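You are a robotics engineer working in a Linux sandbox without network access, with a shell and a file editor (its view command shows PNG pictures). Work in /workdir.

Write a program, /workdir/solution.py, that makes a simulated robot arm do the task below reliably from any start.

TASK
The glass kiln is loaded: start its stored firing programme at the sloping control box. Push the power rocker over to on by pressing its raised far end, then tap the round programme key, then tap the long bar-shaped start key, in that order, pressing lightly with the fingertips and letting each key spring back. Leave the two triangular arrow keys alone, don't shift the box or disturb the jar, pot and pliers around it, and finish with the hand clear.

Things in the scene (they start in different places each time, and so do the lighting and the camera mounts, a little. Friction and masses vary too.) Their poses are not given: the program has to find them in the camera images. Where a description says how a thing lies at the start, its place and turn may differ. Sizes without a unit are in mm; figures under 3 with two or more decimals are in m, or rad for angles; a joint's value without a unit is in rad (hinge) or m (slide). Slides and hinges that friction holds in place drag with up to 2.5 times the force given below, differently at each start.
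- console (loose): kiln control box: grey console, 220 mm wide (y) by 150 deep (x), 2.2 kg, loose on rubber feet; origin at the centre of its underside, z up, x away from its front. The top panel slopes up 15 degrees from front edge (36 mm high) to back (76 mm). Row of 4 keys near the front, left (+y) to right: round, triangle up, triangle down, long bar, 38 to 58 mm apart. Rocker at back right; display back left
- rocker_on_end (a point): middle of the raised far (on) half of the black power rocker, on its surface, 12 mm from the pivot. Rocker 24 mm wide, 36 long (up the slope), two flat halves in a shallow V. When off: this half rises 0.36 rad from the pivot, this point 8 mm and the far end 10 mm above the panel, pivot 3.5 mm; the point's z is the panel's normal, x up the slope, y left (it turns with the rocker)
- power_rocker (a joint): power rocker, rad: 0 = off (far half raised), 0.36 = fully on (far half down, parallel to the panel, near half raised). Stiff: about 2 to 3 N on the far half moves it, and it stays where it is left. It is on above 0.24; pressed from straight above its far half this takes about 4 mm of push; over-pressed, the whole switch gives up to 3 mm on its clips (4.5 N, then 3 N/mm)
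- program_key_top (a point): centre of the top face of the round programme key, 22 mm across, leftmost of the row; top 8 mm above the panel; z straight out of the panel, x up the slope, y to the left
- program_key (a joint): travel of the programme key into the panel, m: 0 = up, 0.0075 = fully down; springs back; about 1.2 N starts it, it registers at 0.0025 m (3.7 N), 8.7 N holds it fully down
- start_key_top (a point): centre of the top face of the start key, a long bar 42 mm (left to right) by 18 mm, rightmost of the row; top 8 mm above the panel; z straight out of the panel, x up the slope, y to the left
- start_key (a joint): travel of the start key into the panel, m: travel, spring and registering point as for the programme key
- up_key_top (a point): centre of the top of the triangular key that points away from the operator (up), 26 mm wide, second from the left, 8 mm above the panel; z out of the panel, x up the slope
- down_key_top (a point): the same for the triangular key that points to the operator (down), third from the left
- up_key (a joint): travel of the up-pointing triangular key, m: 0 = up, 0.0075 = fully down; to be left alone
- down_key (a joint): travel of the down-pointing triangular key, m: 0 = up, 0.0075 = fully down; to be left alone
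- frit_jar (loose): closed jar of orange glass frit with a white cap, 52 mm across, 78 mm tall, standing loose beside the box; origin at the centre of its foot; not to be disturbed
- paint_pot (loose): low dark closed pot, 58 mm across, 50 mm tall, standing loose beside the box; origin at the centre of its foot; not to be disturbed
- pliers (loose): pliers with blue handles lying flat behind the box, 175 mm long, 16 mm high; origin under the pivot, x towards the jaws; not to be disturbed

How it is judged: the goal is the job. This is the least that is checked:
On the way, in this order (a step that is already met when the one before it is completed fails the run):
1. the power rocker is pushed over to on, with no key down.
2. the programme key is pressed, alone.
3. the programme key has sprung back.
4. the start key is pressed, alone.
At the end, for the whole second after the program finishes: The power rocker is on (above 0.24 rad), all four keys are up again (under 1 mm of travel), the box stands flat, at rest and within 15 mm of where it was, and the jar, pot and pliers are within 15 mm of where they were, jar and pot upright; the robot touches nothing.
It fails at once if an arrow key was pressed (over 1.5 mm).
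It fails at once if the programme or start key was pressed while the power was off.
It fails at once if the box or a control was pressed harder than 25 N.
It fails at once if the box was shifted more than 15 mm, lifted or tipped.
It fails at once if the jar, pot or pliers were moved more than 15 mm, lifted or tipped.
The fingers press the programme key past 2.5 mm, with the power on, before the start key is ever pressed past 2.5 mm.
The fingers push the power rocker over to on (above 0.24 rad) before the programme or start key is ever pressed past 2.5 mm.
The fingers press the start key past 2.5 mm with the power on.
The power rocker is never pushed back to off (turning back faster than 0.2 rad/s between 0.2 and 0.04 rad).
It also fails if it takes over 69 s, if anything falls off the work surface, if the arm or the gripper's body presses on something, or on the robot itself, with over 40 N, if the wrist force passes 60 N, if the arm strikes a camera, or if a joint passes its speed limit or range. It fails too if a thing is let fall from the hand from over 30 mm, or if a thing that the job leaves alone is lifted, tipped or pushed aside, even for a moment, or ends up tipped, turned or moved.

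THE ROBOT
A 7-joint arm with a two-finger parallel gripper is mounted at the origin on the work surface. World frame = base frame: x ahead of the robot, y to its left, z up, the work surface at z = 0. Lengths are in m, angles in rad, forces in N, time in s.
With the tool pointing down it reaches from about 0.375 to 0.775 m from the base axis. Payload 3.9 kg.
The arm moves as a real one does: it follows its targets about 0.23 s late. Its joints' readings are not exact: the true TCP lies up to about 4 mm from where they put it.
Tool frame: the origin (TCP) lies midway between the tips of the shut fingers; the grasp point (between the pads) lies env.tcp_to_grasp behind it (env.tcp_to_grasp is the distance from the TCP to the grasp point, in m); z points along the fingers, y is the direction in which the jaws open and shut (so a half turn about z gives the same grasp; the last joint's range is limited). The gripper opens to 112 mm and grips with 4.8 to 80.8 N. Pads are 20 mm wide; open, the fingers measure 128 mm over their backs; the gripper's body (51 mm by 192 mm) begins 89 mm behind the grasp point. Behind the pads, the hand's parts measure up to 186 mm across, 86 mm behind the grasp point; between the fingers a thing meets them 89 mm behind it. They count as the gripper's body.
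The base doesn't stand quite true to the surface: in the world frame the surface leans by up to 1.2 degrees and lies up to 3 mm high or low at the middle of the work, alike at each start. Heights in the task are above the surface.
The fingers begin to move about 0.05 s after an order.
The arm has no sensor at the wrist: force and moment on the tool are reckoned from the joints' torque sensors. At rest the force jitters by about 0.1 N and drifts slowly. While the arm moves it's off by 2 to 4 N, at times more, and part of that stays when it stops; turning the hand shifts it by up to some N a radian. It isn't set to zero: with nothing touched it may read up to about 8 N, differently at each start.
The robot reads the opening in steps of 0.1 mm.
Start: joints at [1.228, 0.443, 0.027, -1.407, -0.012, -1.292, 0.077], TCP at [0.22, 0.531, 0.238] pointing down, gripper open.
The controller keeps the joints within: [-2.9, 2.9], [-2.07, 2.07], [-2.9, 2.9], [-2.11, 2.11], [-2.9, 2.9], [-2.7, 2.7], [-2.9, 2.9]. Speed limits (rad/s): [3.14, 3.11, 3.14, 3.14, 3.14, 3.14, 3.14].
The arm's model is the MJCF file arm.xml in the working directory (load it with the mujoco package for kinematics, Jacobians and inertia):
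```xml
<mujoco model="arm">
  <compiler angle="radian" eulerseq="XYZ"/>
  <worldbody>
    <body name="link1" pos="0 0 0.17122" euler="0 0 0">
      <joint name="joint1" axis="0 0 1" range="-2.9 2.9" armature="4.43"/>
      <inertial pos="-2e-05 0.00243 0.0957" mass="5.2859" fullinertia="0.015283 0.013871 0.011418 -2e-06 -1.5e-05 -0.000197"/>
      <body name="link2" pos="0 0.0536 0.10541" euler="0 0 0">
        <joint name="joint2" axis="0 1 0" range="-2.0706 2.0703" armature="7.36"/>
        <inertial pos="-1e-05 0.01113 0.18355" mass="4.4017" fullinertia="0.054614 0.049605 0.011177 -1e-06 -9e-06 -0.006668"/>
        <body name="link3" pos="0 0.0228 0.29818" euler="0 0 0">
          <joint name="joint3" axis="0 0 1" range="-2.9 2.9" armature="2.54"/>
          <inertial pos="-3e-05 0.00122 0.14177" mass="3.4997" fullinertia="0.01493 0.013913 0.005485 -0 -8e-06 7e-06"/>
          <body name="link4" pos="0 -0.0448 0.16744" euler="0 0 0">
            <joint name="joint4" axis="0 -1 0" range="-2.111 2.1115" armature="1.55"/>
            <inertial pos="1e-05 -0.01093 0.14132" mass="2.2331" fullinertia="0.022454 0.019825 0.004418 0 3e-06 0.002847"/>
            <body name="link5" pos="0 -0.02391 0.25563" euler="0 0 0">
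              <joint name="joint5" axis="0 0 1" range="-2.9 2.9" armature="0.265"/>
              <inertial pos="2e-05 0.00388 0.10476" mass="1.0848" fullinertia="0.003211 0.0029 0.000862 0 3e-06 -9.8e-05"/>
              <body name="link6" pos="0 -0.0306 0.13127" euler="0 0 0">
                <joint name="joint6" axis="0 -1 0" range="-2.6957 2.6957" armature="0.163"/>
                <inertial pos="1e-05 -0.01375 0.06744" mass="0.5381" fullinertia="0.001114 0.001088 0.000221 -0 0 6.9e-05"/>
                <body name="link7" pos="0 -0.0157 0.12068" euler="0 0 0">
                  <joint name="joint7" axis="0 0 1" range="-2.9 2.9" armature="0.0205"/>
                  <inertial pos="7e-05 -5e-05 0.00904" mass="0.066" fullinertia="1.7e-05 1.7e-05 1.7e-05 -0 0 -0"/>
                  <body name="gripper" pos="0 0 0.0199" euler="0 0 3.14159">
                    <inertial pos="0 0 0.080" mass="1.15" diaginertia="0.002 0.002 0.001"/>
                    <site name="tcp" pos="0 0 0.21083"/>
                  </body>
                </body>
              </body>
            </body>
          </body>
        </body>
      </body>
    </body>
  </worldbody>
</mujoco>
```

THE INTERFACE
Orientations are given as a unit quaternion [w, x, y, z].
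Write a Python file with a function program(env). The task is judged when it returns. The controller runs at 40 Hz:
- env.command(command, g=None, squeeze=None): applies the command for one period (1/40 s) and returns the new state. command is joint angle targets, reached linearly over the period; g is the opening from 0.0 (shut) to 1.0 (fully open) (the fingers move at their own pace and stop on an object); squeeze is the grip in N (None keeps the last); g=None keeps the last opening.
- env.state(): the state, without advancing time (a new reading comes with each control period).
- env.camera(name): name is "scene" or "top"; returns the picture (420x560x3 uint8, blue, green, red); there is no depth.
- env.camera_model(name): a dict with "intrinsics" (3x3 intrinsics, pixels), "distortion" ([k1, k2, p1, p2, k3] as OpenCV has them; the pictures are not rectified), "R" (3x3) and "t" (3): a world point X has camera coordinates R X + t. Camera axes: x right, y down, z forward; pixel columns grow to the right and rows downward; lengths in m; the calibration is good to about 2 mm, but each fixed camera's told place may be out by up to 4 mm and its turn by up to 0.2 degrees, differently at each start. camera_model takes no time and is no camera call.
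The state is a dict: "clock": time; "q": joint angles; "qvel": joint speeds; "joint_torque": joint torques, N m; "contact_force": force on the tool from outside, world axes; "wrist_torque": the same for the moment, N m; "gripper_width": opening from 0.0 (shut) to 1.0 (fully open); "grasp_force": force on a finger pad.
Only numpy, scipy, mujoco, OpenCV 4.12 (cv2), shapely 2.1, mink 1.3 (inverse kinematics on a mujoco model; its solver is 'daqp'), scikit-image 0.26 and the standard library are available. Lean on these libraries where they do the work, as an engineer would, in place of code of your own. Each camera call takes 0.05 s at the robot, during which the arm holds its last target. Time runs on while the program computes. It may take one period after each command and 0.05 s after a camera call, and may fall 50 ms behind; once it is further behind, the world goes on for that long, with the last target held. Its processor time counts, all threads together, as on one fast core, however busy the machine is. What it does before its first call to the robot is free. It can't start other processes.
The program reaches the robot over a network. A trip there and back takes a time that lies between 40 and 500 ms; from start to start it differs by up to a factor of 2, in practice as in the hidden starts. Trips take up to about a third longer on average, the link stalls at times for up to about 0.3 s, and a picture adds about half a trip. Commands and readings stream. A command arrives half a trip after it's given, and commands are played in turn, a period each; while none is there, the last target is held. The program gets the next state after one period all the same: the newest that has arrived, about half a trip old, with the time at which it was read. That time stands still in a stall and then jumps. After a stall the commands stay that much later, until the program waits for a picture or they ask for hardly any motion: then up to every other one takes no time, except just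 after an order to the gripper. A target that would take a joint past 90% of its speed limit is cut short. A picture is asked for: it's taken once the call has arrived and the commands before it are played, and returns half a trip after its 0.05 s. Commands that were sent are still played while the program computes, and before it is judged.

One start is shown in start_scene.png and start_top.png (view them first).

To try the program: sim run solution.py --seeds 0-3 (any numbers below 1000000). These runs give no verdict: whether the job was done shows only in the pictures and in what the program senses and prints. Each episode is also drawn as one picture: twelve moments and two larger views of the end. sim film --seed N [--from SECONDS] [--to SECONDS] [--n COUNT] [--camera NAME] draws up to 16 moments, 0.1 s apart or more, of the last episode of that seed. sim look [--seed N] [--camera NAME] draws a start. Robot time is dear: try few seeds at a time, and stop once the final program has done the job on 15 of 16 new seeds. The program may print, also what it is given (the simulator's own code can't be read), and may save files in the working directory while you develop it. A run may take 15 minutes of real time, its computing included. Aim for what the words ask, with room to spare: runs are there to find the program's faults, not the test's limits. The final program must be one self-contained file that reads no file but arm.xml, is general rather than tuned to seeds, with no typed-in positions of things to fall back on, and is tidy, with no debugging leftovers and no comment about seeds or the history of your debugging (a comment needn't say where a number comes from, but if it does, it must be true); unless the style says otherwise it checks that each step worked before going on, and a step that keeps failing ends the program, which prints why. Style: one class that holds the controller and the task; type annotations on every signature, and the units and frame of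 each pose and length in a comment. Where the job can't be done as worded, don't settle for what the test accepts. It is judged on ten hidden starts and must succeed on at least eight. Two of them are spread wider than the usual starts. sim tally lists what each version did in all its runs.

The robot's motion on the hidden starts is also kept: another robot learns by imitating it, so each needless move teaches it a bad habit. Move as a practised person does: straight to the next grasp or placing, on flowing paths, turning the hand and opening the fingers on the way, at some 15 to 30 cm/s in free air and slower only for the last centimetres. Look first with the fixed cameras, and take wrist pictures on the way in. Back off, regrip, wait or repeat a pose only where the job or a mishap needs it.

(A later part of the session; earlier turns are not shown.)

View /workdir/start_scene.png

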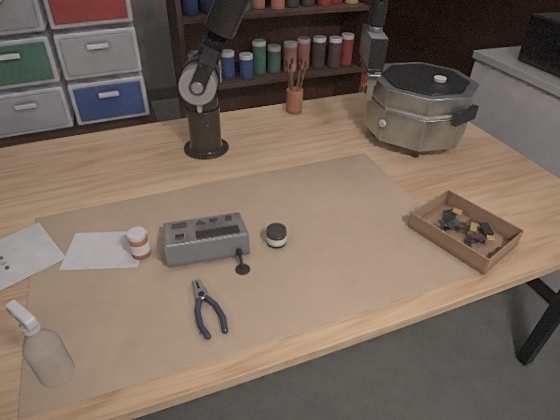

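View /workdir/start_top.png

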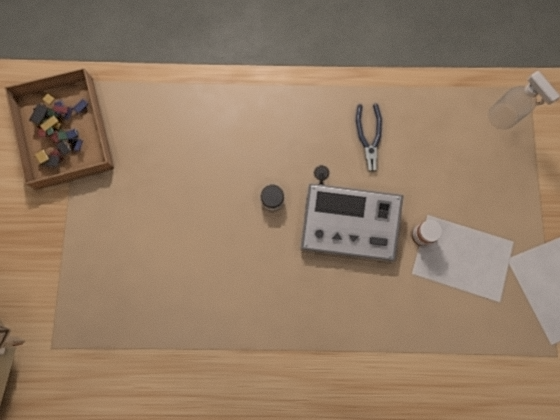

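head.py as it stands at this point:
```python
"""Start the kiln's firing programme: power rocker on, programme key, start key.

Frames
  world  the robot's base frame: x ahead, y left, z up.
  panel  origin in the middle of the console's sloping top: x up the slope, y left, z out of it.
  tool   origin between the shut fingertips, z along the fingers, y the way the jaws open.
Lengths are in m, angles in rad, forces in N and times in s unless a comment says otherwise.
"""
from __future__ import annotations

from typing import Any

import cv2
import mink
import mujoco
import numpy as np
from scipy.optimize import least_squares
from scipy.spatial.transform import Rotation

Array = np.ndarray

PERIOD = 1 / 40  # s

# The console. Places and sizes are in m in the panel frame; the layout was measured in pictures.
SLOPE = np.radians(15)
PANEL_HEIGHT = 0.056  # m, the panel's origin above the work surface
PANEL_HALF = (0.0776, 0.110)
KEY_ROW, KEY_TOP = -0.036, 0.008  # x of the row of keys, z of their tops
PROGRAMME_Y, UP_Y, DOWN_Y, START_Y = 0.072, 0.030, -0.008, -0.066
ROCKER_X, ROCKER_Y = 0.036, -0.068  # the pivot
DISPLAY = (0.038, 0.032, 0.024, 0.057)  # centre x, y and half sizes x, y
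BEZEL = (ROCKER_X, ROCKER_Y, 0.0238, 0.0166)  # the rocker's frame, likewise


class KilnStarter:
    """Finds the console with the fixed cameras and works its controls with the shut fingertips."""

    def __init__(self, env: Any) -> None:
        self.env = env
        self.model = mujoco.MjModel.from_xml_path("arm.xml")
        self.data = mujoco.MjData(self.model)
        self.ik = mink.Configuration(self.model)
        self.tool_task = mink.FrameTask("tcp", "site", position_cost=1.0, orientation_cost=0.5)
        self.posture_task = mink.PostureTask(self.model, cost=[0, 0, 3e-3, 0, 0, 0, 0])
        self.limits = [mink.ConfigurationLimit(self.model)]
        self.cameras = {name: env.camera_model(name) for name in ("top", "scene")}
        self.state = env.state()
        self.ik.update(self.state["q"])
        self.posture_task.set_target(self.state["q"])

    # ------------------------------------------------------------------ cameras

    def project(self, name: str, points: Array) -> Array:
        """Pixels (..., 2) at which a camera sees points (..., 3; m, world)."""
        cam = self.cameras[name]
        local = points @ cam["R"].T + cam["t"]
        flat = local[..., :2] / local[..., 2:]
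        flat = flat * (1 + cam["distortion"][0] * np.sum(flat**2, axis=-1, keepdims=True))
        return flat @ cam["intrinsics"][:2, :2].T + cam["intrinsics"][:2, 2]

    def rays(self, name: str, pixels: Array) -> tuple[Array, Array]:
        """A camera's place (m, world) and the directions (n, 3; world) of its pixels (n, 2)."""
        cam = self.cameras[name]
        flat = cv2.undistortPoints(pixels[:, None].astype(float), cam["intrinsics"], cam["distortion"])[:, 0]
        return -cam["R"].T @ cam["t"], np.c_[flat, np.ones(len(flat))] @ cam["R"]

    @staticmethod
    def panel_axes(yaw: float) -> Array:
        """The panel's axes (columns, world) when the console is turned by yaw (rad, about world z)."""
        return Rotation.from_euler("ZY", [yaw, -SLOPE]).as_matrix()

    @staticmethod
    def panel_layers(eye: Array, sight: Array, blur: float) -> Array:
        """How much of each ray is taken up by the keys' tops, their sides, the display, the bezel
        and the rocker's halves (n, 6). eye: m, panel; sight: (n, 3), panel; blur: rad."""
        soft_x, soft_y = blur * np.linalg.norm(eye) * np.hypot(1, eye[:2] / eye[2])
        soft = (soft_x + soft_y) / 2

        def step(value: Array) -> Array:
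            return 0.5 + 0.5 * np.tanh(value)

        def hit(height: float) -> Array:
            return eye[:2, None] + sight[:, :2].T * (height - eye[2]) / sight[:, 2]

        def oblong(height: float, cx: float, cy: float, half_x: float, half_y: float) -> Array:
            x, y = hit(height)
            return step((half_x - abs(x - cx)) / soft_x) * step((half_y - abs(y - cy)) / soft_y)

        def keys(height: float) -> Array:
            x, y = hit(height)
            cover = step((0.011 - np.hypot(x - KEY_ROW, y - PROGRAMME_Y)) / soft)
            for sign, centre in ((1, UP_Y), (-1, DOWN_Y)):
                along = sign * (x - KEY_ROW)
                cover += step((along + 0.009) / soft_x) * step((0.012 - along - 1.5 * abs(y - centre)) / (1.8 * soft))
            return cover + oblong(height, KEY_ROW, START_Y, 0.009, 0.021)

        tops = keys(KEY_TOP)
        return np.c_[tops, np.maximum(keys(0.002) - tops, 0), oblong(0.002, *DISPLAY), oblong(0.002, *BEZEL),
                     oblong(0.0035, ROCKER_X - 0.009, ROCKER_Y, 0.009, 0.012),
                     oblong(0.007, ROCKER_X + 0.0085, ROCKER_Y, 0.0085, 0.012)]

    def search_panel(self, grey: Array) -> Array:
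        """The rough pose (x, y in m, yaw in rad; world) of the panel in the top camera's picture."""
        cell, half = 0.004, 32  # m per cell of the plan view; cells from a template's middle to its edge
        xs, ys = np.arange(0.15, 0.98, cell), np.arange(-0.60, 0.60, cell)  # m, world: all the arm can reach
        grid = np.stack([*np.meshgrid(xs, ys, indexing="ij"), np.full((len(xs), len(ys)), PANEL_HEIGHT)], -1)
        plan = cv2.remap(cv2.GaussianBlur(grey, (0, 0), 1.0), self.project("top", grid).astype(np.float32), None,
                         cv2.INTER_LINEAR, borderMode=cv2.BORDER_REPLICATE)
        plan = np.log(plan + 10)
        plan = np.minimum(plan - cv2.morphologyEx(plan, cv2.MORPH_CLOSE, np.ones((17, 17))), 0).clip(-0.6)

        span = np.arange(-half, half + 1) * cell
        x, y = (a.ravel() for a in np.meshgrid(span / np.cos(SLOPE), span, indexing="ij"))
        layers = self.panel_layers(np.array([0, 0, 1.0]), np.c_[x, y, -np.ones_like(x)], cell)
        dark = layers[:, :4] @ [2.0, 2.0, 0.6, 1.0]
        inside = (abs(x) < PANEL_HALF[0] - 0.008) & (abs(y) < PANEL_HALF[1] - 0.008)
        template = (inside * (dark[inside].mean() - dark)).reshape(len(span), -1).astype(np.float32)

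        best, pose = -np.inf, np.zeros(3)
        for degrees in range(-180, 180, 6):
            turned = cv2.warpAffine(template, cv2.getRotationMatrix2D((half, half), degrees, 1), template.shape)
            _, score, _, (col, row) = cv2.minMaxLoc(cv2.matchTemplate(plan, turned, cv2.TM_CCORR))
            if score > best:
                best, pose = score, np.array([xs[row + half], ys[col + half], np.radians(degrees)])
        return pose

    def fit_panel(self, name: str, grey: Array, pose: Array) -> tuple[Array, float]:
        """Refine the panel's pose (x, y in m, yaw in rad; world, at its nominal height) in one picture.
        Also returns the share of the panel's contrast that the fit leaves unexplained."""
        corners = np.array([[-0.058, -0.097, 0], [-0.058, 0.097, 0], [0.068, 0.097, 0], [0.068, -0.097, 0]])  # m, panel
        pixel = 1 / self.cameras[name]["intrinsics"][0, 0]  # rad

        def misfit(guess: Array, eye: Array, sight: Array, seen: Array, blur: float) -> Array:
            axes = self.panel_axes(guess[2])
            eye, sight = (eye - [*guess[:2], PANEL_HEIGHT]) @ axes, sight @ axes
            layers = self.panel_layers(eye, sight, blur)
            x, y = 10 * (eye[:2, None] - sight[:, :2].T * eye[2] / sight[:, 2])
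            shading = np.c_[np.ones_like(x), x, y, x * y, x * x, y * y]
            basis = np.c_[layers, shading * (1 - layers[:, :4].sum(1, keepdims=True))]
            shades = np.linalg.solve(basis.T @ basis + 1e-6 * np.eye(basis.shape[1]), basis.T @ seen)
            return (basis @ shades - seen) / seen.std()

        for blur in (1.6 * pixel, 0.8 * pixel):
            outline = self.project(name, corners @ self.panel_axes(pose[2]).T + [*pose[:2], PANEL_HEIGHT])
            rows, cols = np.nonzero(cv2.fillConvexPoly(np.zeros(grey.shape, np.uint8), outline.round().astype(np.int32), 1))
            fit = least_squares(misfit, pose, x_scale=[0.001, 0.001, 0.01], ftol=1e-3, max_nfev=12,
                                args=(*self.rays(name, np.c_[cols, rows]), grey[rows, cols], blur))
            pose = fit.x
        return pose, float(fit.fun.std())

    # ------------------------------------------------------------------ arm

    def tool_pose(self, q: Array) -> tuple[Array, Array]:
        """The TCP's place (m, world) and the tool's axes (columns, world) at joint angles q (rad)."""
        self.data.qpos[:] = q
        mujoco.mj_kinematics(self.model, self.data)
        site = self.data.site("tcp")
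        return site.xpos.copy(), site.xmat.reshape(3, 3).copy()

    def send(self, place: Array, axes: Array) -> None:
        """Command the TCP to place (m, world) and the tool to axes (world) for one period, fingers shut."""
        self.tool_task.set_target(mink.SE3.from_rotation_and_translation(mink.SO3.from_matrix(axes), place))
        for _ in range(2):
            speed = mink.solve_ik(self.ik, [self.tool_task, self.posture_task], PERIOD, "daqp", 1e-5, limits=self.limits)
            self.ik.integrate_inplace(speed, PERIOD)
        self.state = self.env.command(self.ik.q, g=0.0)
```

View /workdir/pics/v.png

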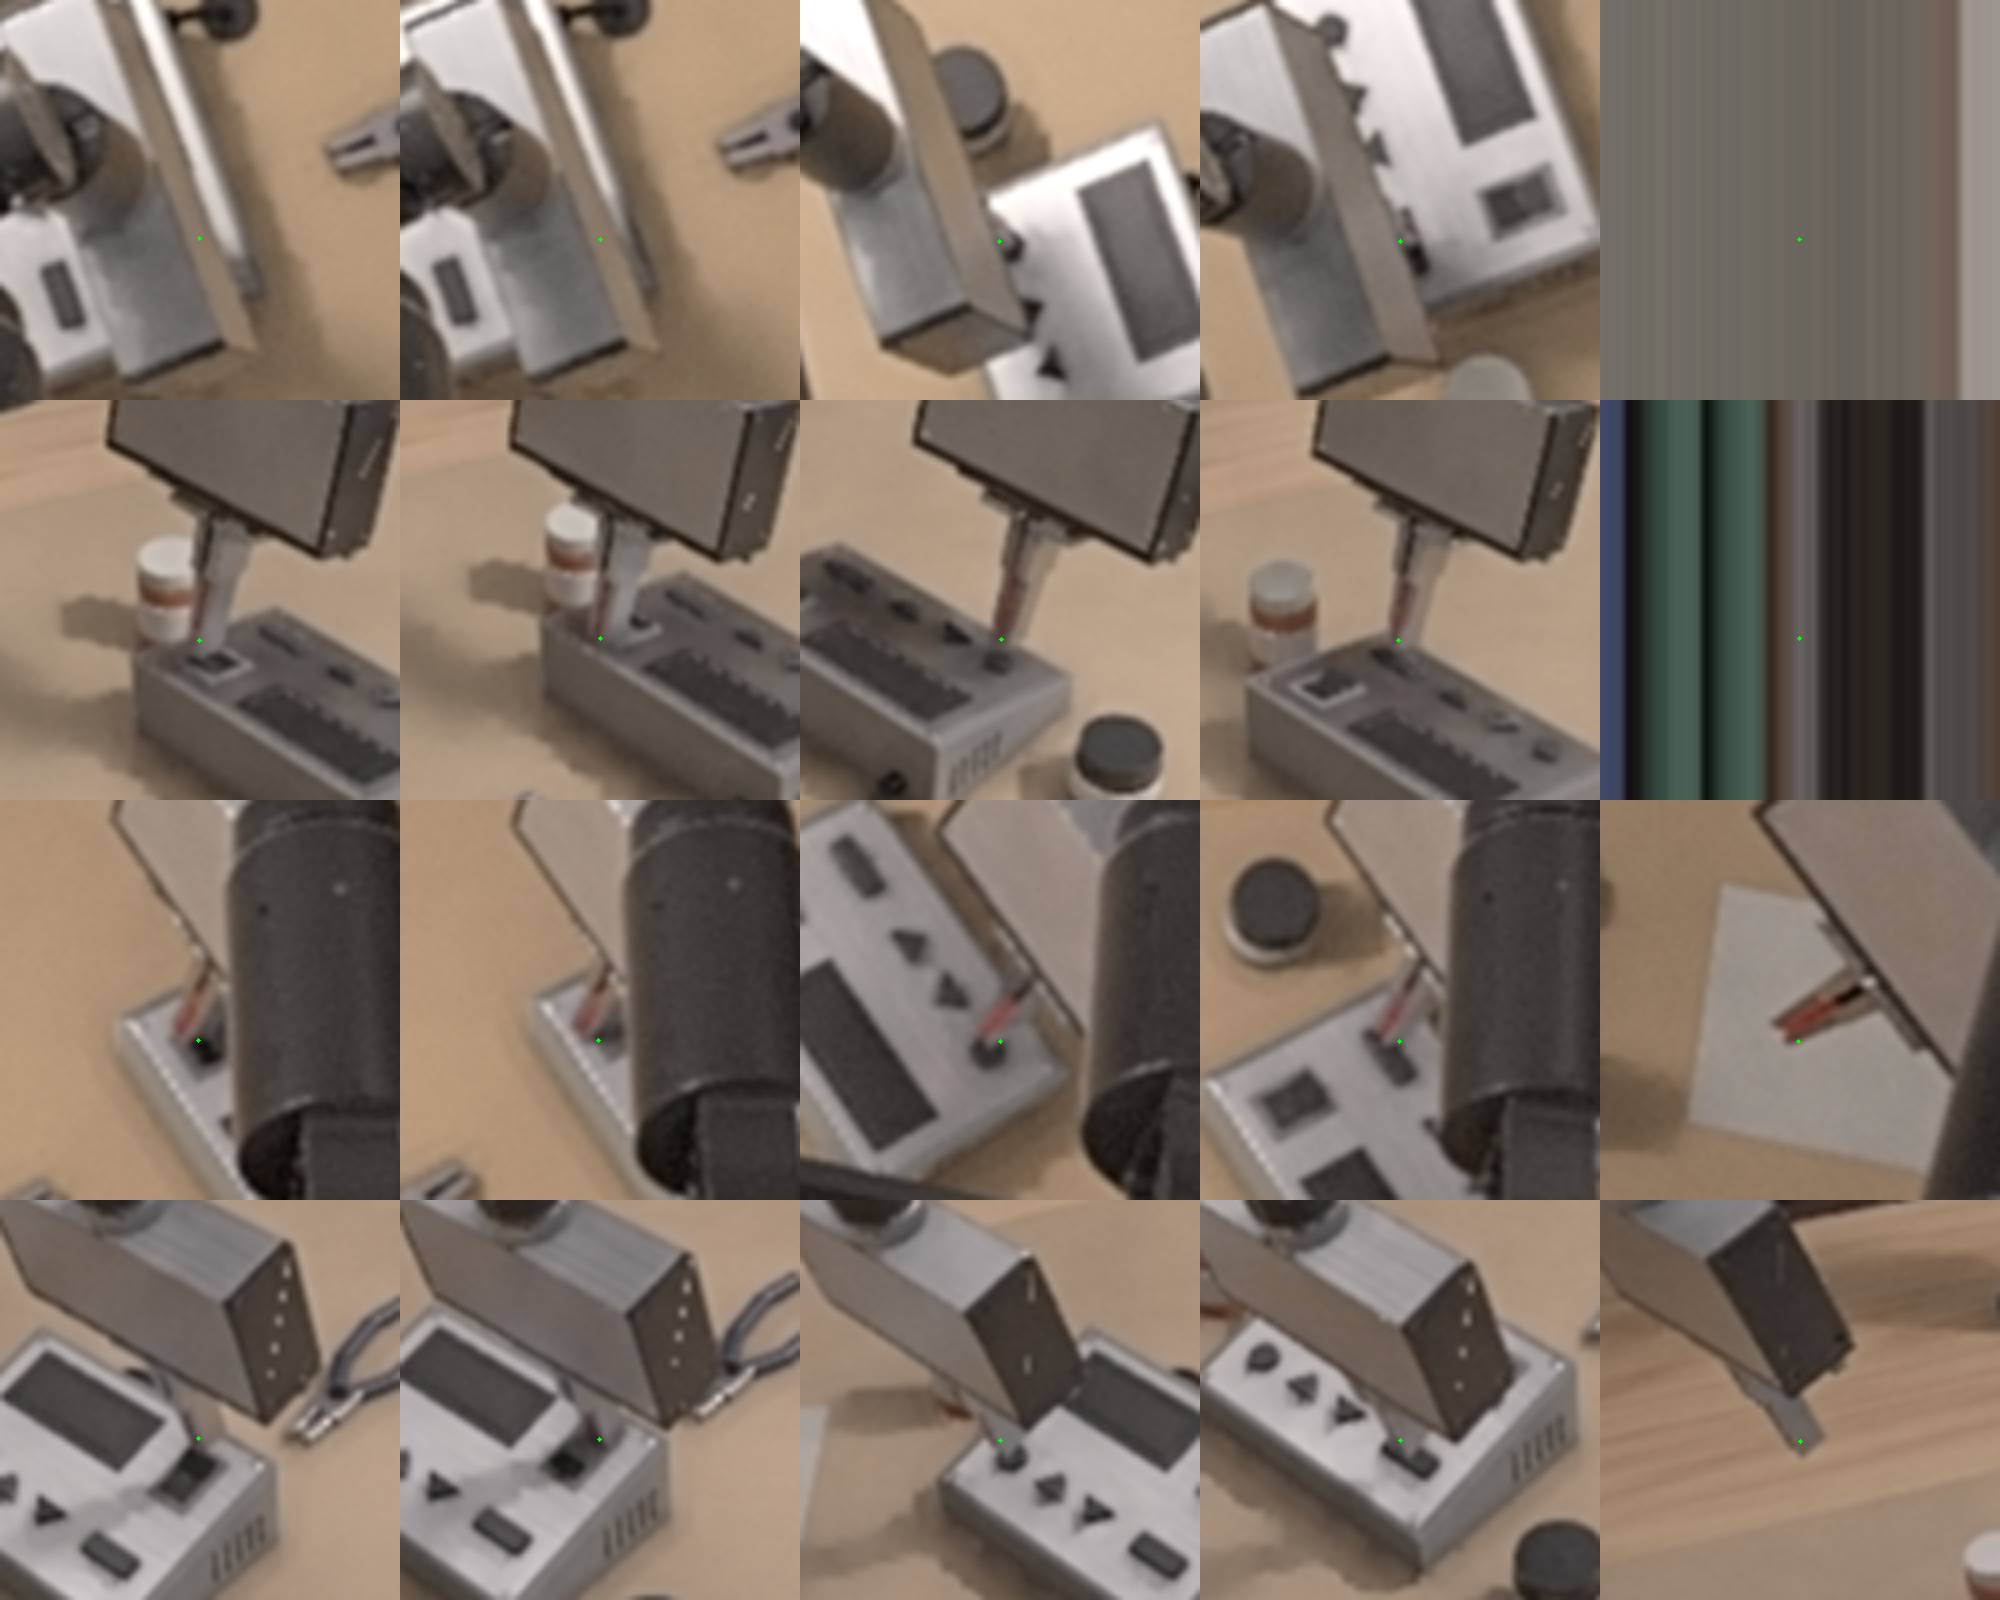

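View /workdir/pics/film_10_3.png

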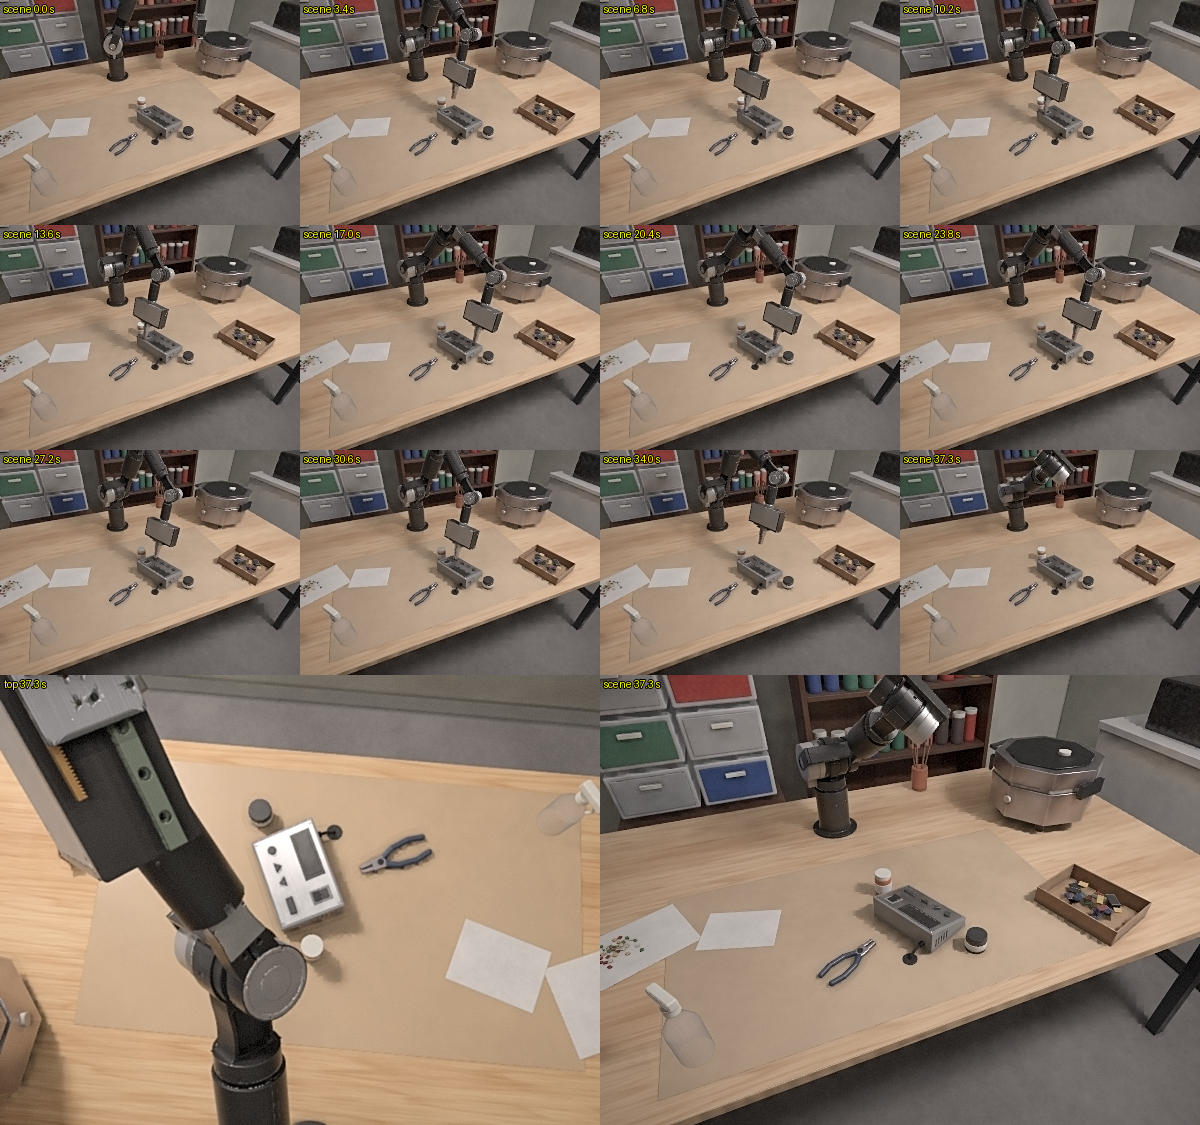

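```bash
cd /workdir; cat > reach.py <<'E'
import pickle,glob
from head import *
d=pickle.load(open(sorted(glob.glob('data/*.pkl'))[0],'rb'))
class Env:
    def camera_model(s,n): return d[n+'_m']
    def state(s): return d['s']
k=KilnStarter(Env());k.model.jnt_range[3]=[-2.06,-.35];k.limits=[mink.ConfigurationLimit(k.model)]
k.tool_task=mink.FrameTask("tcp","site",1,.03,lm_damping=1)
q0=d['s']['q'];R0=k.tool_pose(q0)[1];print(R0)
for x in(.42,.45,.48,.51,.55,.65,.7,.74):
  s=''
  for yaw in (0,30,60,90,135,180):
    A=k.panel_axes(np.radians(yaw));R=min([A@Rotation.from_euler('ZX',[i*np.pi,np.pi]).as_matrix() for i in range(2)],key=lambda r:Rotation.from_matrix(r@R0.T).magnitude())
    o=[]
    for L in([.051,-.068,.003],[-.036,.072,.003],[-.036,-.066,.003]):
        P=A@L+[x,0,.056];k.ik.update(np.array([0,.5,0,-1.5,0,-1.1,0]))
        k.tool_task.set_target(mink.SE3.from_rotation_and_translation(mink.SO3.from_matrix(R),P))
        for _ in range(150): k.ik.integrate_inplace(mink.solve_ik(k.ik,[k.tool_task,k.posture_task],1,'daqp',1e-4,limits=k.limits),1)
        p,r=k.tool_pose(k.ik.q);o.append('%2.0f'%np.degrees(np.arccos(min(1,r[:,2]@R[:,2]))))
    s+=f'  yaw{yaw}: '+','.join(o)
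  print(x,s)
E
python reach.py
```

```text
[[ 3.81750482e-01  9.24265234e-01 -5.89291226e-04]
 [ 9.24264371e-01 -3.81750932e-01 -1.26471237e-03]
 [-1.39389215e-03 -6.18563270e-05 -9.99999027e-01]]
0.42   yaw0:  1, 6, 6  yaw30:  0,10, 1  yaw60:  0, 6, 0  yaw90:  0, 1, 0  yaw135:  0, 0, 0  yaw180:  0, 0, 0
0.45   yaw0:  0, 3, 3  yaw30:  0, 5, 0  yaw60:  0, 3, 0  yaw90:  0, 0, 0  yaw135:  0, 0, 0  yaw180:  0, 0, 0
0.48   yaw0:  0, 1, 1  yaw30:  0, 3, 0  yaw60:  0, 1, 0  yaw90:  0, 0, 0  yaw135:  0, 0, 0  yaw180:  0, 0, 0
0.51   yaw0:  0, 1, 1  yaw30:  0, 1, 0  yaw60:  0, 1, 0  yaw90:  0, 0, 0  yaw135:  0, 0, 0  yaw180:  0, 0, 0
0.55   yaw0:  0, 0, 0  yaw30:  0, 0, 0  yaw60:  0, 0, 0  yaw90:  0, 0, 0  yaw135:  0, 0, 0  yaw180:  0, 0, 0
0.65   yaw0:  0, 0, 0  yaw30:  0, 0, 0  yaw60:  0, 0, 0  yaw90:  0, 0, 0  yaw135:  0, 0, 0  yaw180:  0, 0, 0
0.7   yaw0:  0, 0, 0  yaw30:  0, 0, 0  yaw60:  0, 0, 0  yaw90:  0, 0, 0  yaw135:  0, 0, 1  yaw180:  0, 0, 0
0.74   yaw0:  0, 0, 0  yaw30:  0, 0, 0  yaw60:  0, 0, 0  yaw90:  0, 0, 0  yaw135:  0, 0, 6  yaw180:  0, 5, 5
```

```bash
cd /workdir; python - <<'E'
s=open('head.py').read()
s=s[:s.index('    # ------------------------------------------------------------------ arm')]
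s=s.replace('from typing import Any','from typing import Any, Callable')
s=s.replace('''

class KilnStarter:''','''ROCKER_TOP = 0.010  # z of the rocker's far end when off
ROCKER_STROKE = 0.0064  # how far that end sinks from off to fully on
ROCKER_AIM = 0.015  # TCP up the slope from the pivot: the flat tips cover the far end, not the near half
KEY_PRELOAD, KEY_RATE = 1.2, 1000.0  # N, N/m
CLIP_PRELOAD, CLIP_RATE = 4.5, 3000.0  # N, N/m

# Motion.
TRAVEL_SPEED, PRESS_SPEED = 0.28, 0.012  # m/s
SPEED_UP, SLOW_DOWN = 0.6, 0.35  # m/s^2
ELBOW_RANGE = (-2.06, -0.35)  # rad, joint 4: off its stop and never stretched straight
TOUCH = 1.3  # N, the least rise in force that counts as contact
TRIES = 3


class StepFailed(Exception):
    """A step of the task could not be done; the message says why."""


class KilnStarter:''').replace("ROCKER_Y, 0.0238, 0.0166)  # the rocker's frame, likewise\n","ROCKER_Y, 0.0238, 0.0166)  # the rocker's frame, likewise\n")
s=s.replace('''class StepFailed(Exception):
    """A step of the task could not be done; the message says why."""


''','')
a=s.index('        self.data = mujoco');b=s.index('    # ------------------------------------------------------------------ cameras')
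s=s[:a]+'''        self.model.joint("joint4").range = ELBOW_RANGE
        self.data = mujoco.MjData(self.model)
        self.ik = mink.Configuration(self.model)
        # The place outranks the turn: at the edge of its reach the hand leans a little and still arrives.
        self.tool_task = mink.FrameTask("tcp", "site", position_cost=1.0, orientation_cost=0.03)
        self.posture_task = mink.PostureTask(self.model, cost=[0, 0, 0.01, 0, 0, 0, 0])
        self.limits = [mink.ConfigurationLimit(self.model),
                       mink.VelocityLimit(self.model, {f"joint{i}": 2.0 for i in range(1, 8)})]
        self.cameras = {name: env.camera_model(name) for name in ("top", "scene")}
        self.state = env.state()
        self.ik.update(self.state["q"])
        self.posture_task.set_target(self.state["q"])
        self.place, self.hand = self.tool_pose(self.state["q"])  # commanded TCP (m) and tool axes, world
        self.origin, self.axes = np.zeros(3), np.eye(3)  # the panel's origin (m) and axes, world
        self.pressing_hand = self.hand  # tool axes, world, for working the controls

'''+s[b:]
s+='''    def triangulate(self, sightings: dict[str, Array]) -> Array:
        """The panel's origin (m, world) that best suits the cameras' sightings of it (m, world) and its
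        nominal height. A camera's ray and that height are each good to some 3 mm, so they weigh alike."""
        rows, values = [np.array([[0, 0, 1.0]])], [np.array([PANEL_HEIGHT])]
        for name, point in sightings.items():
            cam = self.cameras[name]
            ray = point + cam["R"].T @ cam["t"]
            rows.append(np.eye(3) - np.outer(ray, ray) / (ray @ ray))
            values.append(rows[-1] @ point)
        return np.linalg.lstsq(np.vstack(rows), np.concatenate(values), rcond=None)[0]

    def picture(self, name: str) -> Array:
        """A new picture in grey levels."""
        return cv2.cvtColor(self.env.camera(name), cv2.COLOR_BGR2GRAY).astype(np.float32)

    def find_panel(self) -> None:
        """Set the panel's pose from the top camera, helped by the scene camera if that sees it well."""
        for _ in range(TRIES):
            grey = self.picture("top")
            pose, misfit = self.fit_panel("top", grey, self.search_panel(grey))
            if misfit < 0.45:
                break
        else:
            raise RuntimeError("the top camera does not show the control box")
        sightings = {"top": np.r_[pose[:2], PANEL_HEIGHT]}
        second, misfit = self.fit_panel("scene", self.picture("scene"), pose)
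        if misfit < 0.65 and np.linalg.norm(second[:2] - pose[:2]) < 0.025 and abs(second[2] - pose[2]) < 0.05:
            sightings["scene"] = np.r_[second[:2], PANEL_HEIGHT]
        self.origin, self.axes = self.triangulate(sightings), self.panel_axes(pose[2])
        print(f"panel at {self.origin.round(4)} m, yaw {pose[2]:.2f} rad, seen by {' and '.join(sightings)}")

    # ------------------------------------------------------------------ arm

    def tool_pose(self, q: Array) -> tuple[Array, Array]:
        """The TCP's place (m, world) and the tool's axes (columns, world) at joint angles q (rad)."""
        self.data.qpos[:] = q
        mujoco.mj_kinematics(self.model, self.data)
        site = self.data.site("tcp")
        return site.xpos.copy(), site.xmat.reshape(3, 3).copy()

    def to_world(self, point: Array) -> Array:
        """A point (m, panel) in m, world."""
        return self.origin + self.axes @ point

    def fingertip(self) -> Array:
        """Where the newest joint readings put the TCP (m, panel)."""
        return (self.tool_pose(self.state["q"])[0] - self.origin) @ self.axes

    def solve(self, ik: mink.Configuration, place: Array, hand: Array, steps: int) -> None:
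        """Step ik towards the TCP place (m, world) and the tool axes hand (world)."""
        self.tool_task.set_target(mink.SE3.from_rotation_and_translation(mink.SO3.from_matrix(hand), place))
        tasks = [self.tool_task, self.posture_task]
        for _ in range(steps):
            ik.integrate_inplace(mink.solve_ik(ik, tasks, PERIOD / 2, "daqp", 1e-4, limits=self.limits), PERIOD / 2)

    def send(self, place: Array, hand: Array) -> None:
        """Command the TCP place (m, world) and the tool axes hand (world) for one period, fingers shut."""
        self.solve(self.ik, place, hand, 2)
        self.place, self.hand = place, hand
        self.state = self.env.command(self.ik.q, g=0.0)

    def choose_hand(self) -> None:
        """Point the fingers squarely at the panel with the jaws across the slope, whichever way round
        is the shorter turn, and check that the arm reaches all three controls that way."""
        swing = np.arctan2(self.origin[1], self.origin[0]) - np.arctan2(self.place[1], self.place[0])
        easiest = Rotation.from_euler("z", swing / 2).as_matrix() @ self.hand
        side = 1.0 if easiest[:, 1] @ self.axes[:, 1] > 0 else -1.0
        self.pressing_hand = self.axes * [-side, side, -1.0]
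        trial = mink.Configuration(self.model, self.ik.q)
        for spot, steps in (((ROCKER_X + ROCKER_AIM, ROCKER_Y), 140), ((KEY_ROW, PROGRAMME_Y), 30), ((KEY_ROW, START_Y), 30)):
            place = self.to_world(np.r_[spot, 0.0])
            self.solve(trial, place, self.pressing_hand, steps)
            reached, hand = self.tool_pose(trial.q)
            if np.linalg.norm(reached - place) > 0.003 or hand[:, 2] @ self.pressing_hand[:, 2] < np.cos(0.3):
                raise RuntimeError("the controls are out of the arm's reach")

    def glide(self, guides: list[Array], end_speed: float) -> None:
        """Follow the cubic Bezier curve from the commanded place through three guides (m, world),
        turning into the pressing posture on the way and arriving at end_speed (m/s)."""
        curve = BPoly(np.array([self.place, *guides])[:, None], [0, 1])
        knots = np.linspace(0, 1, 200)
        lengths = np.r_[0, np.cumsum(np.linalg.norm(np.diff(curve(knots), axis=0), axis=1))]  # m
        turn = Slerp([0, 1], Rotation.from_matrix([self.hand, self.pressing_hand]))
        done, speed, total = 0.0, 0.0, lengths[-1]
        while done < total:
            speed = min(TRAVEL_SPEED, speed + SPEED_UP * PERIOD, np.sqrt(end_speed**2 + 2 * SLOW_DOWN * (total - done)))
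            done = min(total, done + speed * PERIOD)
            share = min(1.0, done / (0.9 * total))
            self.send(curve(np.interp(done, lengths, knots)), turn(share**2 * (3 - 2 * share)).as_matrix())

    def approach(self, spot: Array) -> None:
        """Come from afar and down along the panel's normal to spot (m, panel), ready to press."""
        end = self.to_world(spot)
        above = end + 0.10 * self.axes[:, 2]
        self.glide([(self.place + above) / 2, above, end], PRESS_SPEED)

    def hop(self, spot: Array) -> None:
        """Lift straight off a control and arch over the others to spot (m, panel), ready to press."""
        end, normal = self.to_world(spot), self.axes[:, 2]
        self.glide([self.place + 0.045 * normal, end + 0.030 * normal, end], PRESS_SPEED)

    def press(self, top: float, unfelt: float, rate: float, lead: float,
              wanted: Callable[[Array], float]) -> Array:
        """Push along the panel's normal until the force is nearly wanted(trace) (N), and return the trace:
        rows of fingertip height (m, panel z) and force (N). The trace is empty if the push never got there.

        top is the height (m, panel z) at which the control is expected, and rate its stiffness (N/m).
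        Readings come late, so below the height unfelt (m, panel z) the command never runs further ahead
        of the newest reading than the missing force would compress the control, nor than lead (m).
        """
        normal = self.axes[:, 2]
        start = target = (self.place - self.origin) @ normal
        readings: list[tuple[float, float]] = []
        clock, zero, touching, ahead = -1.0, 0.0, False, lead
        for _ in range(round(10 / PERIOD)):
            height = self.fingertip()[2]
            if self.state["clock"] > clock and height < start + 0.002:
                clock = self.state["clock"]
                readings.append((height, self.state["contact_force"] @ normal))
                heights, forces = np.array(readings).T
                if not touching:  # the force reading wanders, so its zero comes from the air just above
                    air = forces[(heights > height + 0.0015) & (heights < height + 0.005)]
                    zero = np.median(air if len(air) else forces)
                force = forces[-3:].mean() - zero
                touching = force > (0.6 * TOUCH if touching else TOUCH)
                trace = np.c_[heights, forces - zero]
                missing = wanted(trace) - force
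                if missing < 1.2:
                    return trace
                ahead = min(lead, missing / rate)
                if not touching and height < top - 0.006:  # overdue: what comes next may be the hard panel
                    ahead = 0.0015
                if height < top - 0.022:
                    break
            step = np.clip(target - min(unfelt, height - ahead), 0, PRESS_SPEED * PERIOD)
            target -= step
            self.send(self.place - step * normal, self.hand)
        return np.empty((0, 2))

    # ------------------------------------------------------------------ task

    @staticmethod
    def first_touch(trace: Array, level: float) -> float:
        """The height (m, panel z) at which a trace's force rose past level (N) for good."""
        return float(trace[trace[:, 1] < level, 0].min(initial=trace[0, 0]))

    @staticmethod
    def rocker_drag(trace: Array) -> float:
        """The force (N) with which the rocker turned, some way before the end of a trace."""
        above = trace[:, 0] - trace[-1, 0]
        turning = trace[(above > 0.0025) & (above < 0.0045), 1]
        return float(np.median(turning)) if len(turning) else 0.0

    def rocker_force(self, trace: Array) -> float:
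        """The force (N) to aim for: enough for the stiffest rocker until it is nearly over, and from
        then on just enough to tell its end stop from its drag."""
        if self.first_touch(trace, TOUCH) - trace[-1, 0] < 0.0045:
            return 13.0
        return float(np.clip(self.rocker_drag(trace) + 4.5, 8.0, 13.0))

    def switch_on(self) -> None:
        """Push the rocker's far end down to its stop, and check by feel that it went the whole way."""
        spot = np.array([ROCKER_X + ROCKER_AIM, ROCKER_Y, ROCKER_TOP + 0.013])  # m, panel
        raised = -np.inf  # m, panel z: the highest the rocker has been felt
        for attempt in range(TRIES):
            (self.hop if attempt else self.approach)(spot)
            trace = self.press(ROCKER_TOP, ROCKER_TOP, CLIP_RATE, 0.0035, self.rocker_force)
            if not len(trace):
                continue
            raised = max(raised, self.first_touch(trace, max(1.0, self.rocker_drag(trace) / 2)))
            height, force = trace[-3:].mean(axis=0)
            stroke = raised - height - (force - CLIP_PRELOAD) / CLIP_RATE
            print(f"rocker: sank {1000 * stroke:.1f} mm, stopped at {force:.1f} N")
            if stroke > 0.8 * ROCKER_STROKE:
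                self.origin = self.origin + (raised - ROCKER_TOP) * self.axes[:, 2]
                return
            # A part stroke means that the rising near half met the fingers; none, that they were past the end.
            spot[0] += 0.006 if stroke > 0.25 * ROCKER_STROKE else -0.009
        raise RuntimeError("the power rocker would not go over to on")

    def tap(self, name: str, key_y: float) -> None:
        """Press the key at key_y (m, panel) about two thirds down, and check that it gave like a key."""
        for _ in range(TRIES):
            self.hop(np.array([KEY_ROW, key_y, KEY_TOP + 0.009]))
            trace = self.press(KEY_TOP, KEY_TOP - 0.001, KEY_RATE, 0.005, lambda _: 6.4)
            if not len(trace):
                continue
            height, force = trace[-3:].mean(axis=0)
            travel = self.first_touch(trace, KEY_PRELOAD) - height
            print(f"{name} key: sank {1000 * travel:.1f} mm, at {force:.1f} N")
            if travel > 0.0028:
                self.origin = self.origin + (height + (force - KEY_PRELOAD) / KEY_RATE - KEY_TOP) * self.axes[:, 2]
                return
        raise RuntimeError(f"the {name} key would not go down")

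    def withdraw(self) -> None:
        """Lift the hand straight off the panel, and check that it got clear."""
        self.glide([self.place + rise * self.axes[:, 2] for rise in (0.03, 0.06, 0.09)], 0.0)
        for _ in range(round(3 / PERIOD)):
            if self.fingertip()[2] > 0.06:
                return
            self.send(self.place, self.hand)
        raise RuntimeError("the hand did not get clear of the panel")

    def run(self) -> None:
        """Do the whole task; a step that keeps failing ends it, with the hand lifted off the panel."""
        self.find_panel()
        self.choose_hand()
        try:
            self.switch_on()
            self.tap("programme", PROGRAMME_Y)
            self.tap("start", START_Y)
        finally:
            self.withdraw()


def program(env: Any) -> None:
    """Start the kiln, or print why that could not be done."""
    try:
        KilnStarter(env).run()
    except RuntimeError as reason:
        print(f"stopped: {reason}")
    else:
        print("done: power on, programme key and start key pressed, hand clear")
'''
s=s.replace("from scipy.optimize","from scipy.interpolate import BPoly\nfrom scipy.optimize").replace("import Rotation\n","import Rotation, Slerp\n")
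s=s.replace("trace[trace[:, 1] < level, 0].min(initial=trace[0, 0])","trace[trace[:, 1] < level, 0].min(initial=trace[:, 0].max())")
open('solution.py','w').write(s)
E
cat > devtail.py <<'E'

import pickle as _p,time as _t
_prog=program
def program(env):
    log=[];tr=[];pics={};K=KilnStarter;S,P,PI=K.send,K.press,K.picture;me=[]
    def send(s,a,b):
        S(s,a,b);log.append((a,s.tool_pose(s.state['q'])[0],s.state,s.ik.q,s.origin));me[:]=[s]
    def press(s,*a):
        i=len(log);t=P(s,*a);tr.append((i,len(log),t,s.origin));return t
    def picture(s,n):
        g=PI(s,n);pics[n]=g.astype('u1');return g
    K.send,K.press,K.picture=send,press,picture
    try:_prog(env)
    finally:K.send,K.press,K.picture=S,P,PI
    end={n:env.camera(n) for n in('top','scene')}
    _p.dump(dict(log=log,tr=tr,pics=pics,end=end,cams=me[0].cameras,A=me[0].axes),open(f'runs/{_t.time():.2f}.pkl','wb'))
    print('saved',f'{_t.time():.0f}')
E
mkdir -p runs
cat > t_kin.py <<'E'
import pickle,glob,time
from solution import *
d=pickle.load(open(sorted(glob.glob('data/*.pkl'))[0],'rb'))
class Env:
    def __init__(s): s.q=[d['s']['q']]
    def camera_model(s,n): return d[n+'_m']
    def state(s): return {'q':s.q[-1]}
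    def command(s,q,g=None): s.q.append(q.copy());return s.state()
rng=np.random.default_rng(0)
for i in range(60):
    e=Env();k=KilnStarter(e);p=[rng.uniform(.43,.72),rng.uniform(-.25,.25),.056];yaw=rng.uniform(-np.pi,np.pi)
    k.origin=np.array(p);k.axes=k.panel_axes(yaw);t=time.process_time()
    try:k.choose_hand()
    except RuntimeError: print(np.round(p,2),round(yaw,2),'UNREACH');continue
    t=time.process_time()-t;err=[];S=k.send
    def send(a,b): S(a,b);P,R=k.tool_pose(k.ik.q);err.append((np.linalg.norm(P-a)*1e3,np.degrees(Rotation.from_matrix(R@b.T).magnitude())))
    k.send=send
    k.approach(np.array([.051,-.068,.01]));k.hop(np.array([-.036,.072,.01]));k.hop(np.array([-.036,-.066,.01]));k.withdraw()
    Q=np.array(e.q);print(np.round(p[:2],2),round(yaw,2),'t',round(t,3),len(Q),'err',np.max(err,0).round(1),'v',abs(np.diff(Q,axis=0)).max().round(3)*40,'a',(abs(np.diff(Q,2,axis=0)).max()*1600).round(1),abs(Q).max(0).round(1))
E
OMP_NUM_THREADS=1 python t_kin.py
```

```text
[ 0.61 -0.12] -2.88 t 0.014 255 err [0.  0.1] v 0.8799999999999999 a 3.0 [1.2 1.  0.  1.7 0.1 1.6 0.4]
[0.43 0.16] 2.59 t 0.013 212 err [0. 0.] v 1.08 a 3.5 [1.2 0.7 0.  1.8 0.2 1.3 0.9]
[0.61 0.11] 0.27 t 0.014 250 err [0.  0.2] v 0.76 a 2.8 [1.2 0.6 0.  1.9 0.1 1.3 0.2]
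[0.7  0.16] -3.12 t 0.013 235 err [ 0.5 11. ] v 0.68 a 14.0 [1.2 1.3 0.1 1.4 0.1 1.8 0.4]
[ 0.68 -0.23] 1.44 t 0.013 286 err [0.1 1.7] v 1.2 a 15.4 [1.2 1.2 0.  1.8 0.2 1.7 2. ]
[0.48 0.18] 0.26 t 0.013 232 err [0.2 4.9] v 1.04 a 13.5 [1.2 0.4 0.2 2.1 0.2 1.3 0.4]
[ 0.52 -0.04] -2.96 t 0.013 239 err [0. 0.] v 0.64 a 3.1 [1.2 0.8 0.  1.7 0.1 1.4 0.2]
[0.47 0.09] 0.92 t 0.013 238 err [0.4 8.9] v 1.12 a 33.0 [1.2 0.5 0.3 2.1 0.5 1.3 1.3]
[ 0.61 -0.06] 3.12 t 0.013 247 err [0.  0.1] v 0.6 a 3.0 [1.2 1.  0.  1.6 0.1 1.7 0.2]
[0.71 0.09] 0.95 t 0.013 261 err [0.  0.1] v 1.1600000000000001 a 4.3 [1.2 0.9 0.  1.6 0.3 1.3 1.1]
[ 0.63 -0.06] -2.29 t 0.013 252 err [0.  0.1] v 1.04 a 4.1 [1.2 1.  0.  1.7 0.2 1.4 0.8]
[0.64 0.01] -1.19 t 0.014 256 err [0.  0.1] v 0.9199999999999999 a 3.6 [1.2 0.8 0.  1.8 0.4 1.3 1.6]
[0.57 0.19] 2.73 t 0.013 220 err [0.  0.1] v 0.8799999999999999 a 3.1 [1.2 1.  0.  1.4 0.2 1.6 0.8]
[0.53 0.04] -1.12 t 0.014 247 err [0.1 1.5] v 0.9199999999999999 a 10.0 [1.2 0.6 0.  2.1 0.4 1.3 1.5]
[ 0.6  -0.08] -0.68 t 0.013 269 err [0.  0.1] v 0.64 a 2.9 [1.2 0.6 0.  2.  0.4 1.3 1.1]
[ 0.69 -0.14] 0.77 t 0.013 282 err [0.  0.1] v 1.12 a 4.2 [1.2 0.9 0.  1.8 0.3 1.3 1.2]
[0.45 0.17] 1.8 t 0.013 220 err [0.  0.2] v 1.52 a 3.2 [1.2 0.6 0.  2.1 0.4 1.3 1.9]
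[0.5  0.19] -2.77 t 0.013 212 err [0. 0.] v 0.56 a 3.0 [1.2 0.8 0.  1.6 0.1 1.5 0.2]
[ 0.53 -0.17] -0.31 t 0.014 278 err [0.1 2.3] v 0.8799999999999999 a 6.8 [1.2 0.5 0.  2.1 0.2 1.3 0.4]
[ 0.66 -0.13] -2.81 t 0.013 260 err [0.  0.3] v 1.12 a 5.1 [1.2 1.2 0.  1.6 0.1 1.7 0.5]
[ 0.55 -0.15] -2.57 t 0.013 257 err [0.  0.1] v 0.8799999999999999 a 3.0 [1.2 0.9 0.  1.8 0.2 1.4 0.6]
[ 0.6 -0.1] 1.08 t 0.013 268 err [0.  0.1] v 0.8799999999999999 a 3.2 [1.2 0.8 0.  1.8 0.3 1.3 1.6]
[0.49 0.22] -0.85 t 0.013 224 err [0.  0.3] v 1.2 a 4.4 [1.2 0.7 0.  2.1 0.4 1.3 1.4]
[0.46 0.06] 2.68 t 0.013 224 err [0. 0.] v 0.72 a 3.0 [1.2 0.7 0.  1.7 0.2 1.4 0.7]
[0.56 0.23] -0.0 t 0.014 234 err [0.  0.1] v 0.72 a 3.0 [1.2 0.6 0.  2.  0.3 1.3 0.9]
[0.55 0.06] 3.11 t 0.013 230 err [0.  0.1] v 0.6 a 2.9 [1.2 0.9 0.  1.6 0.1 1.5 0.4]
[ 0.71 -0.02] 1.62 t 0.013 264 err [0.  0.2] v 1.12 a 4.3 [1.2 1.1 0.  1.6 0.3 1.6 1.9]
[0.57 0.01] 1.8 t 0.013 246 err [0.  0.1] v 1.24 a 2.7 [1.2 0.8 0.  1.7 0.3 1.3 2.1]
[0.55 0.12] 1.33 t 0.013 239 err [0.  0.1] v 0.8799999999999999 a 3.0 [1.2 0.7 0.  2.  0.4 1.3 1.5]
[ 0.7  -0.19] 1.44 t 0.013 283 err [0.1 1.8] v 1.2 a 12.6 [1.2 1.2 0.  1.7 0.3 1.7 2. ]
[0.7  0.23] -3.05 t 0.013 229 err [ 0.6 14. ] v 0.8799999999999999 a 21.2 [1.2 1.3 0.2 1.4 0.1 1.8 0.4]
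[0.68 0.24] 2.87 t 0.013 229 err [ 0.5 11.4] v 1.36 a 35.3 [1.2 1.2 0.1 1.4 0.1 1.8 0.7]
[0.47 0.24] 2.45 t 0.013 209 err [0.  0.1] v 1.36 a 4.4 [1.2 0.8 0.  1.7 0.3 1.3 1.1]
[ 0.67 -0.01] -1.68 t 0.014 255 err [0.  0.2] v 1.1600000000000001 a 4.8 [1.2 1.  0.  1.7 0.3 1.3 1.2]
[0.66 0.21] -1.47 t 0.015 234 err [0.  0.2] v 1.32 a 6.1 [1.2 1.1 0.  1.5 0.3 1.5 1.1]
[ 0.59 -0.03] 2.71 t 0.013 244 err [0.  0.1] v 0.64 a 2.9 [1.2 0.9 0.  1.6 0.1 1.6 0.6]
[0.44 0.12] 0.72 t 0.013 234 err [ 0.6 11.7] v 1.1600000000000001 a 26.7 [1.2 0.4 0.4 2.1 0.5 1.3 1. ]
[0.44 0.11] -3.04 t 0.013 216 err [0. 0.] v 0.64 a 3.2 [1.2 0.7 0.  1.8 0.1 1.4 0.4]
[0.65 0.01] 2.7 t 0.013 246 err [0.  0.2] v 0.64 a 5.1 [1.2 1.2 0.  1.5 0.1 1.9 0.6]
[0.45 0.17] -2.72 t 0.013 211 err [0. 0.] v 0.56 a 3.1 [1.2 0.7 0.  1.8 0.  1.4 0.2]
[ 0.53 -0.03] 2.93 t 0.013 239 err [0. 0.] v 0.64 a 3.0 [1.2 0.8 0.  1.7 0.1 1.5 0.4]
[ 0.59 -0.12] -1.62 t 0.014 265 err [0.  0.1] v 0.9199999999999999 a 3.6 [1.2 0.8 0.  1.9 0.4 1.3 1.3]
[ 0.69 -0.14] -2.36 t 0.016 265 err [0.  0.6] v 1.6400000000000001 a 11.8 [1.2 1.3 0.  1.7 0.2 1.7 0.9]
[0.51 0.04] 0.34 t 0.013 250 err [0.2 5.1] v 0.9199999999999999 a 16.6 [1.2 0.5 0.2 2.1 0.3 1.3 0.6]
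[0.66 0.03] -1.33 t 0.013 254 err [0.  0.1] v 1.04 a 4.2 [1.2 0.9 0.  1.7 0.4 1.3 1.4]
[0.55 0.16] 0.79 t 0.013 239 err [0.  0.1] v 0.76 a 2.7 [1.2 0.6 0.  2.1 0.3 1.3 0.9]
[ 0.71 -0.07] 0.33 t 0.013 278 err [0.  0.1] v 0.9199999999999999 a 3.3 [1.2 0.9 0.  1.8 0.2 1.3 0.7]
[0.6  0.17] -2.23 t 0.013 225 err [0.  0.1] v 0.96 a 3.4 [1.2 1.  0.  1.5 0.2 1.5 0.5]
[0.55 0.2 ] -2.87 t 0.013 215 err [0.  0.1] v 0.56 a 2.9 [1.2 0.9 0.  1.5 0.1 1.6 0.3]
[ 0.67 -0.04] 2.07 t 0.013 258 err [0.  0.2] v 1.28 a 3.0 [1.2 1.1 0.  1.6 0.2 1.8 2.4]
[ 0.43 -0.07] -2.65 t 0.013 240 err [0. 0.] v 0.68 a 3.8 [1.2 0.7 0.  2.  0.2 1.3 0.4]
[ 0.62 -0.11] 1.27 t 0.013 269 err [0.  0.1] v 0.8799999999999999 a 3.3 [1.2 0.9 0.  1.8 0.3 1.3 1.8]
[ 0.7  -0.19] 2.29 t 0.013 274 err [ 0.6 12.5] v 1.2 a 45.7 [1.2 1.2 0.1 1.6 0.2 1.8 0.7]
[ 0.45 -0.06] -0.44 t 0.014 259 err [ 0.6 12.9] v 1.2 a 13.0 [1.2 0.5 0.5 2.1 0.3 1.3 0.7]
[0.57 0.24] 1.73 t 0.013 227 err [0.  0.1] v 1.2 a 3.3 [1.2 0.8 0.  1.7 0.3 1.3 1.7]
[ 0.52 -0.12] 2.28 t 0.013 251 err [0. 0.] v 0.72 a 3.1 [1.2 0.8 0.  1.7 0.2 1.5 0.8]
[0.69 0.01] -0.98 t 0.013 262 err [0.  0.1] v 0.9199999999999999 a 3.5 [1.2 0.8 0.  1.7 0.4 1.3 1.9]
[ 0.72 -0.09] -1.99 t 0.013 266 err [0.  0.7] v 1.8399999999999999 a 14.1 [1.2 1.3 0.  1.6 0.3 1.6 1.1]
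[0.69 0.16] 1.05 t 0.013 252 err [0.  0.1] v 1.08 a 4.0 [1.2 0.9 0.  1.6 0.3 1.3 1.1]
[0.71 0.21] 1.56 t 0.013 247 err [0.  0.2] v 1.32 a 5.6 [1.2 1.1 0.  1.5 0.3 1.4 1.5]
```

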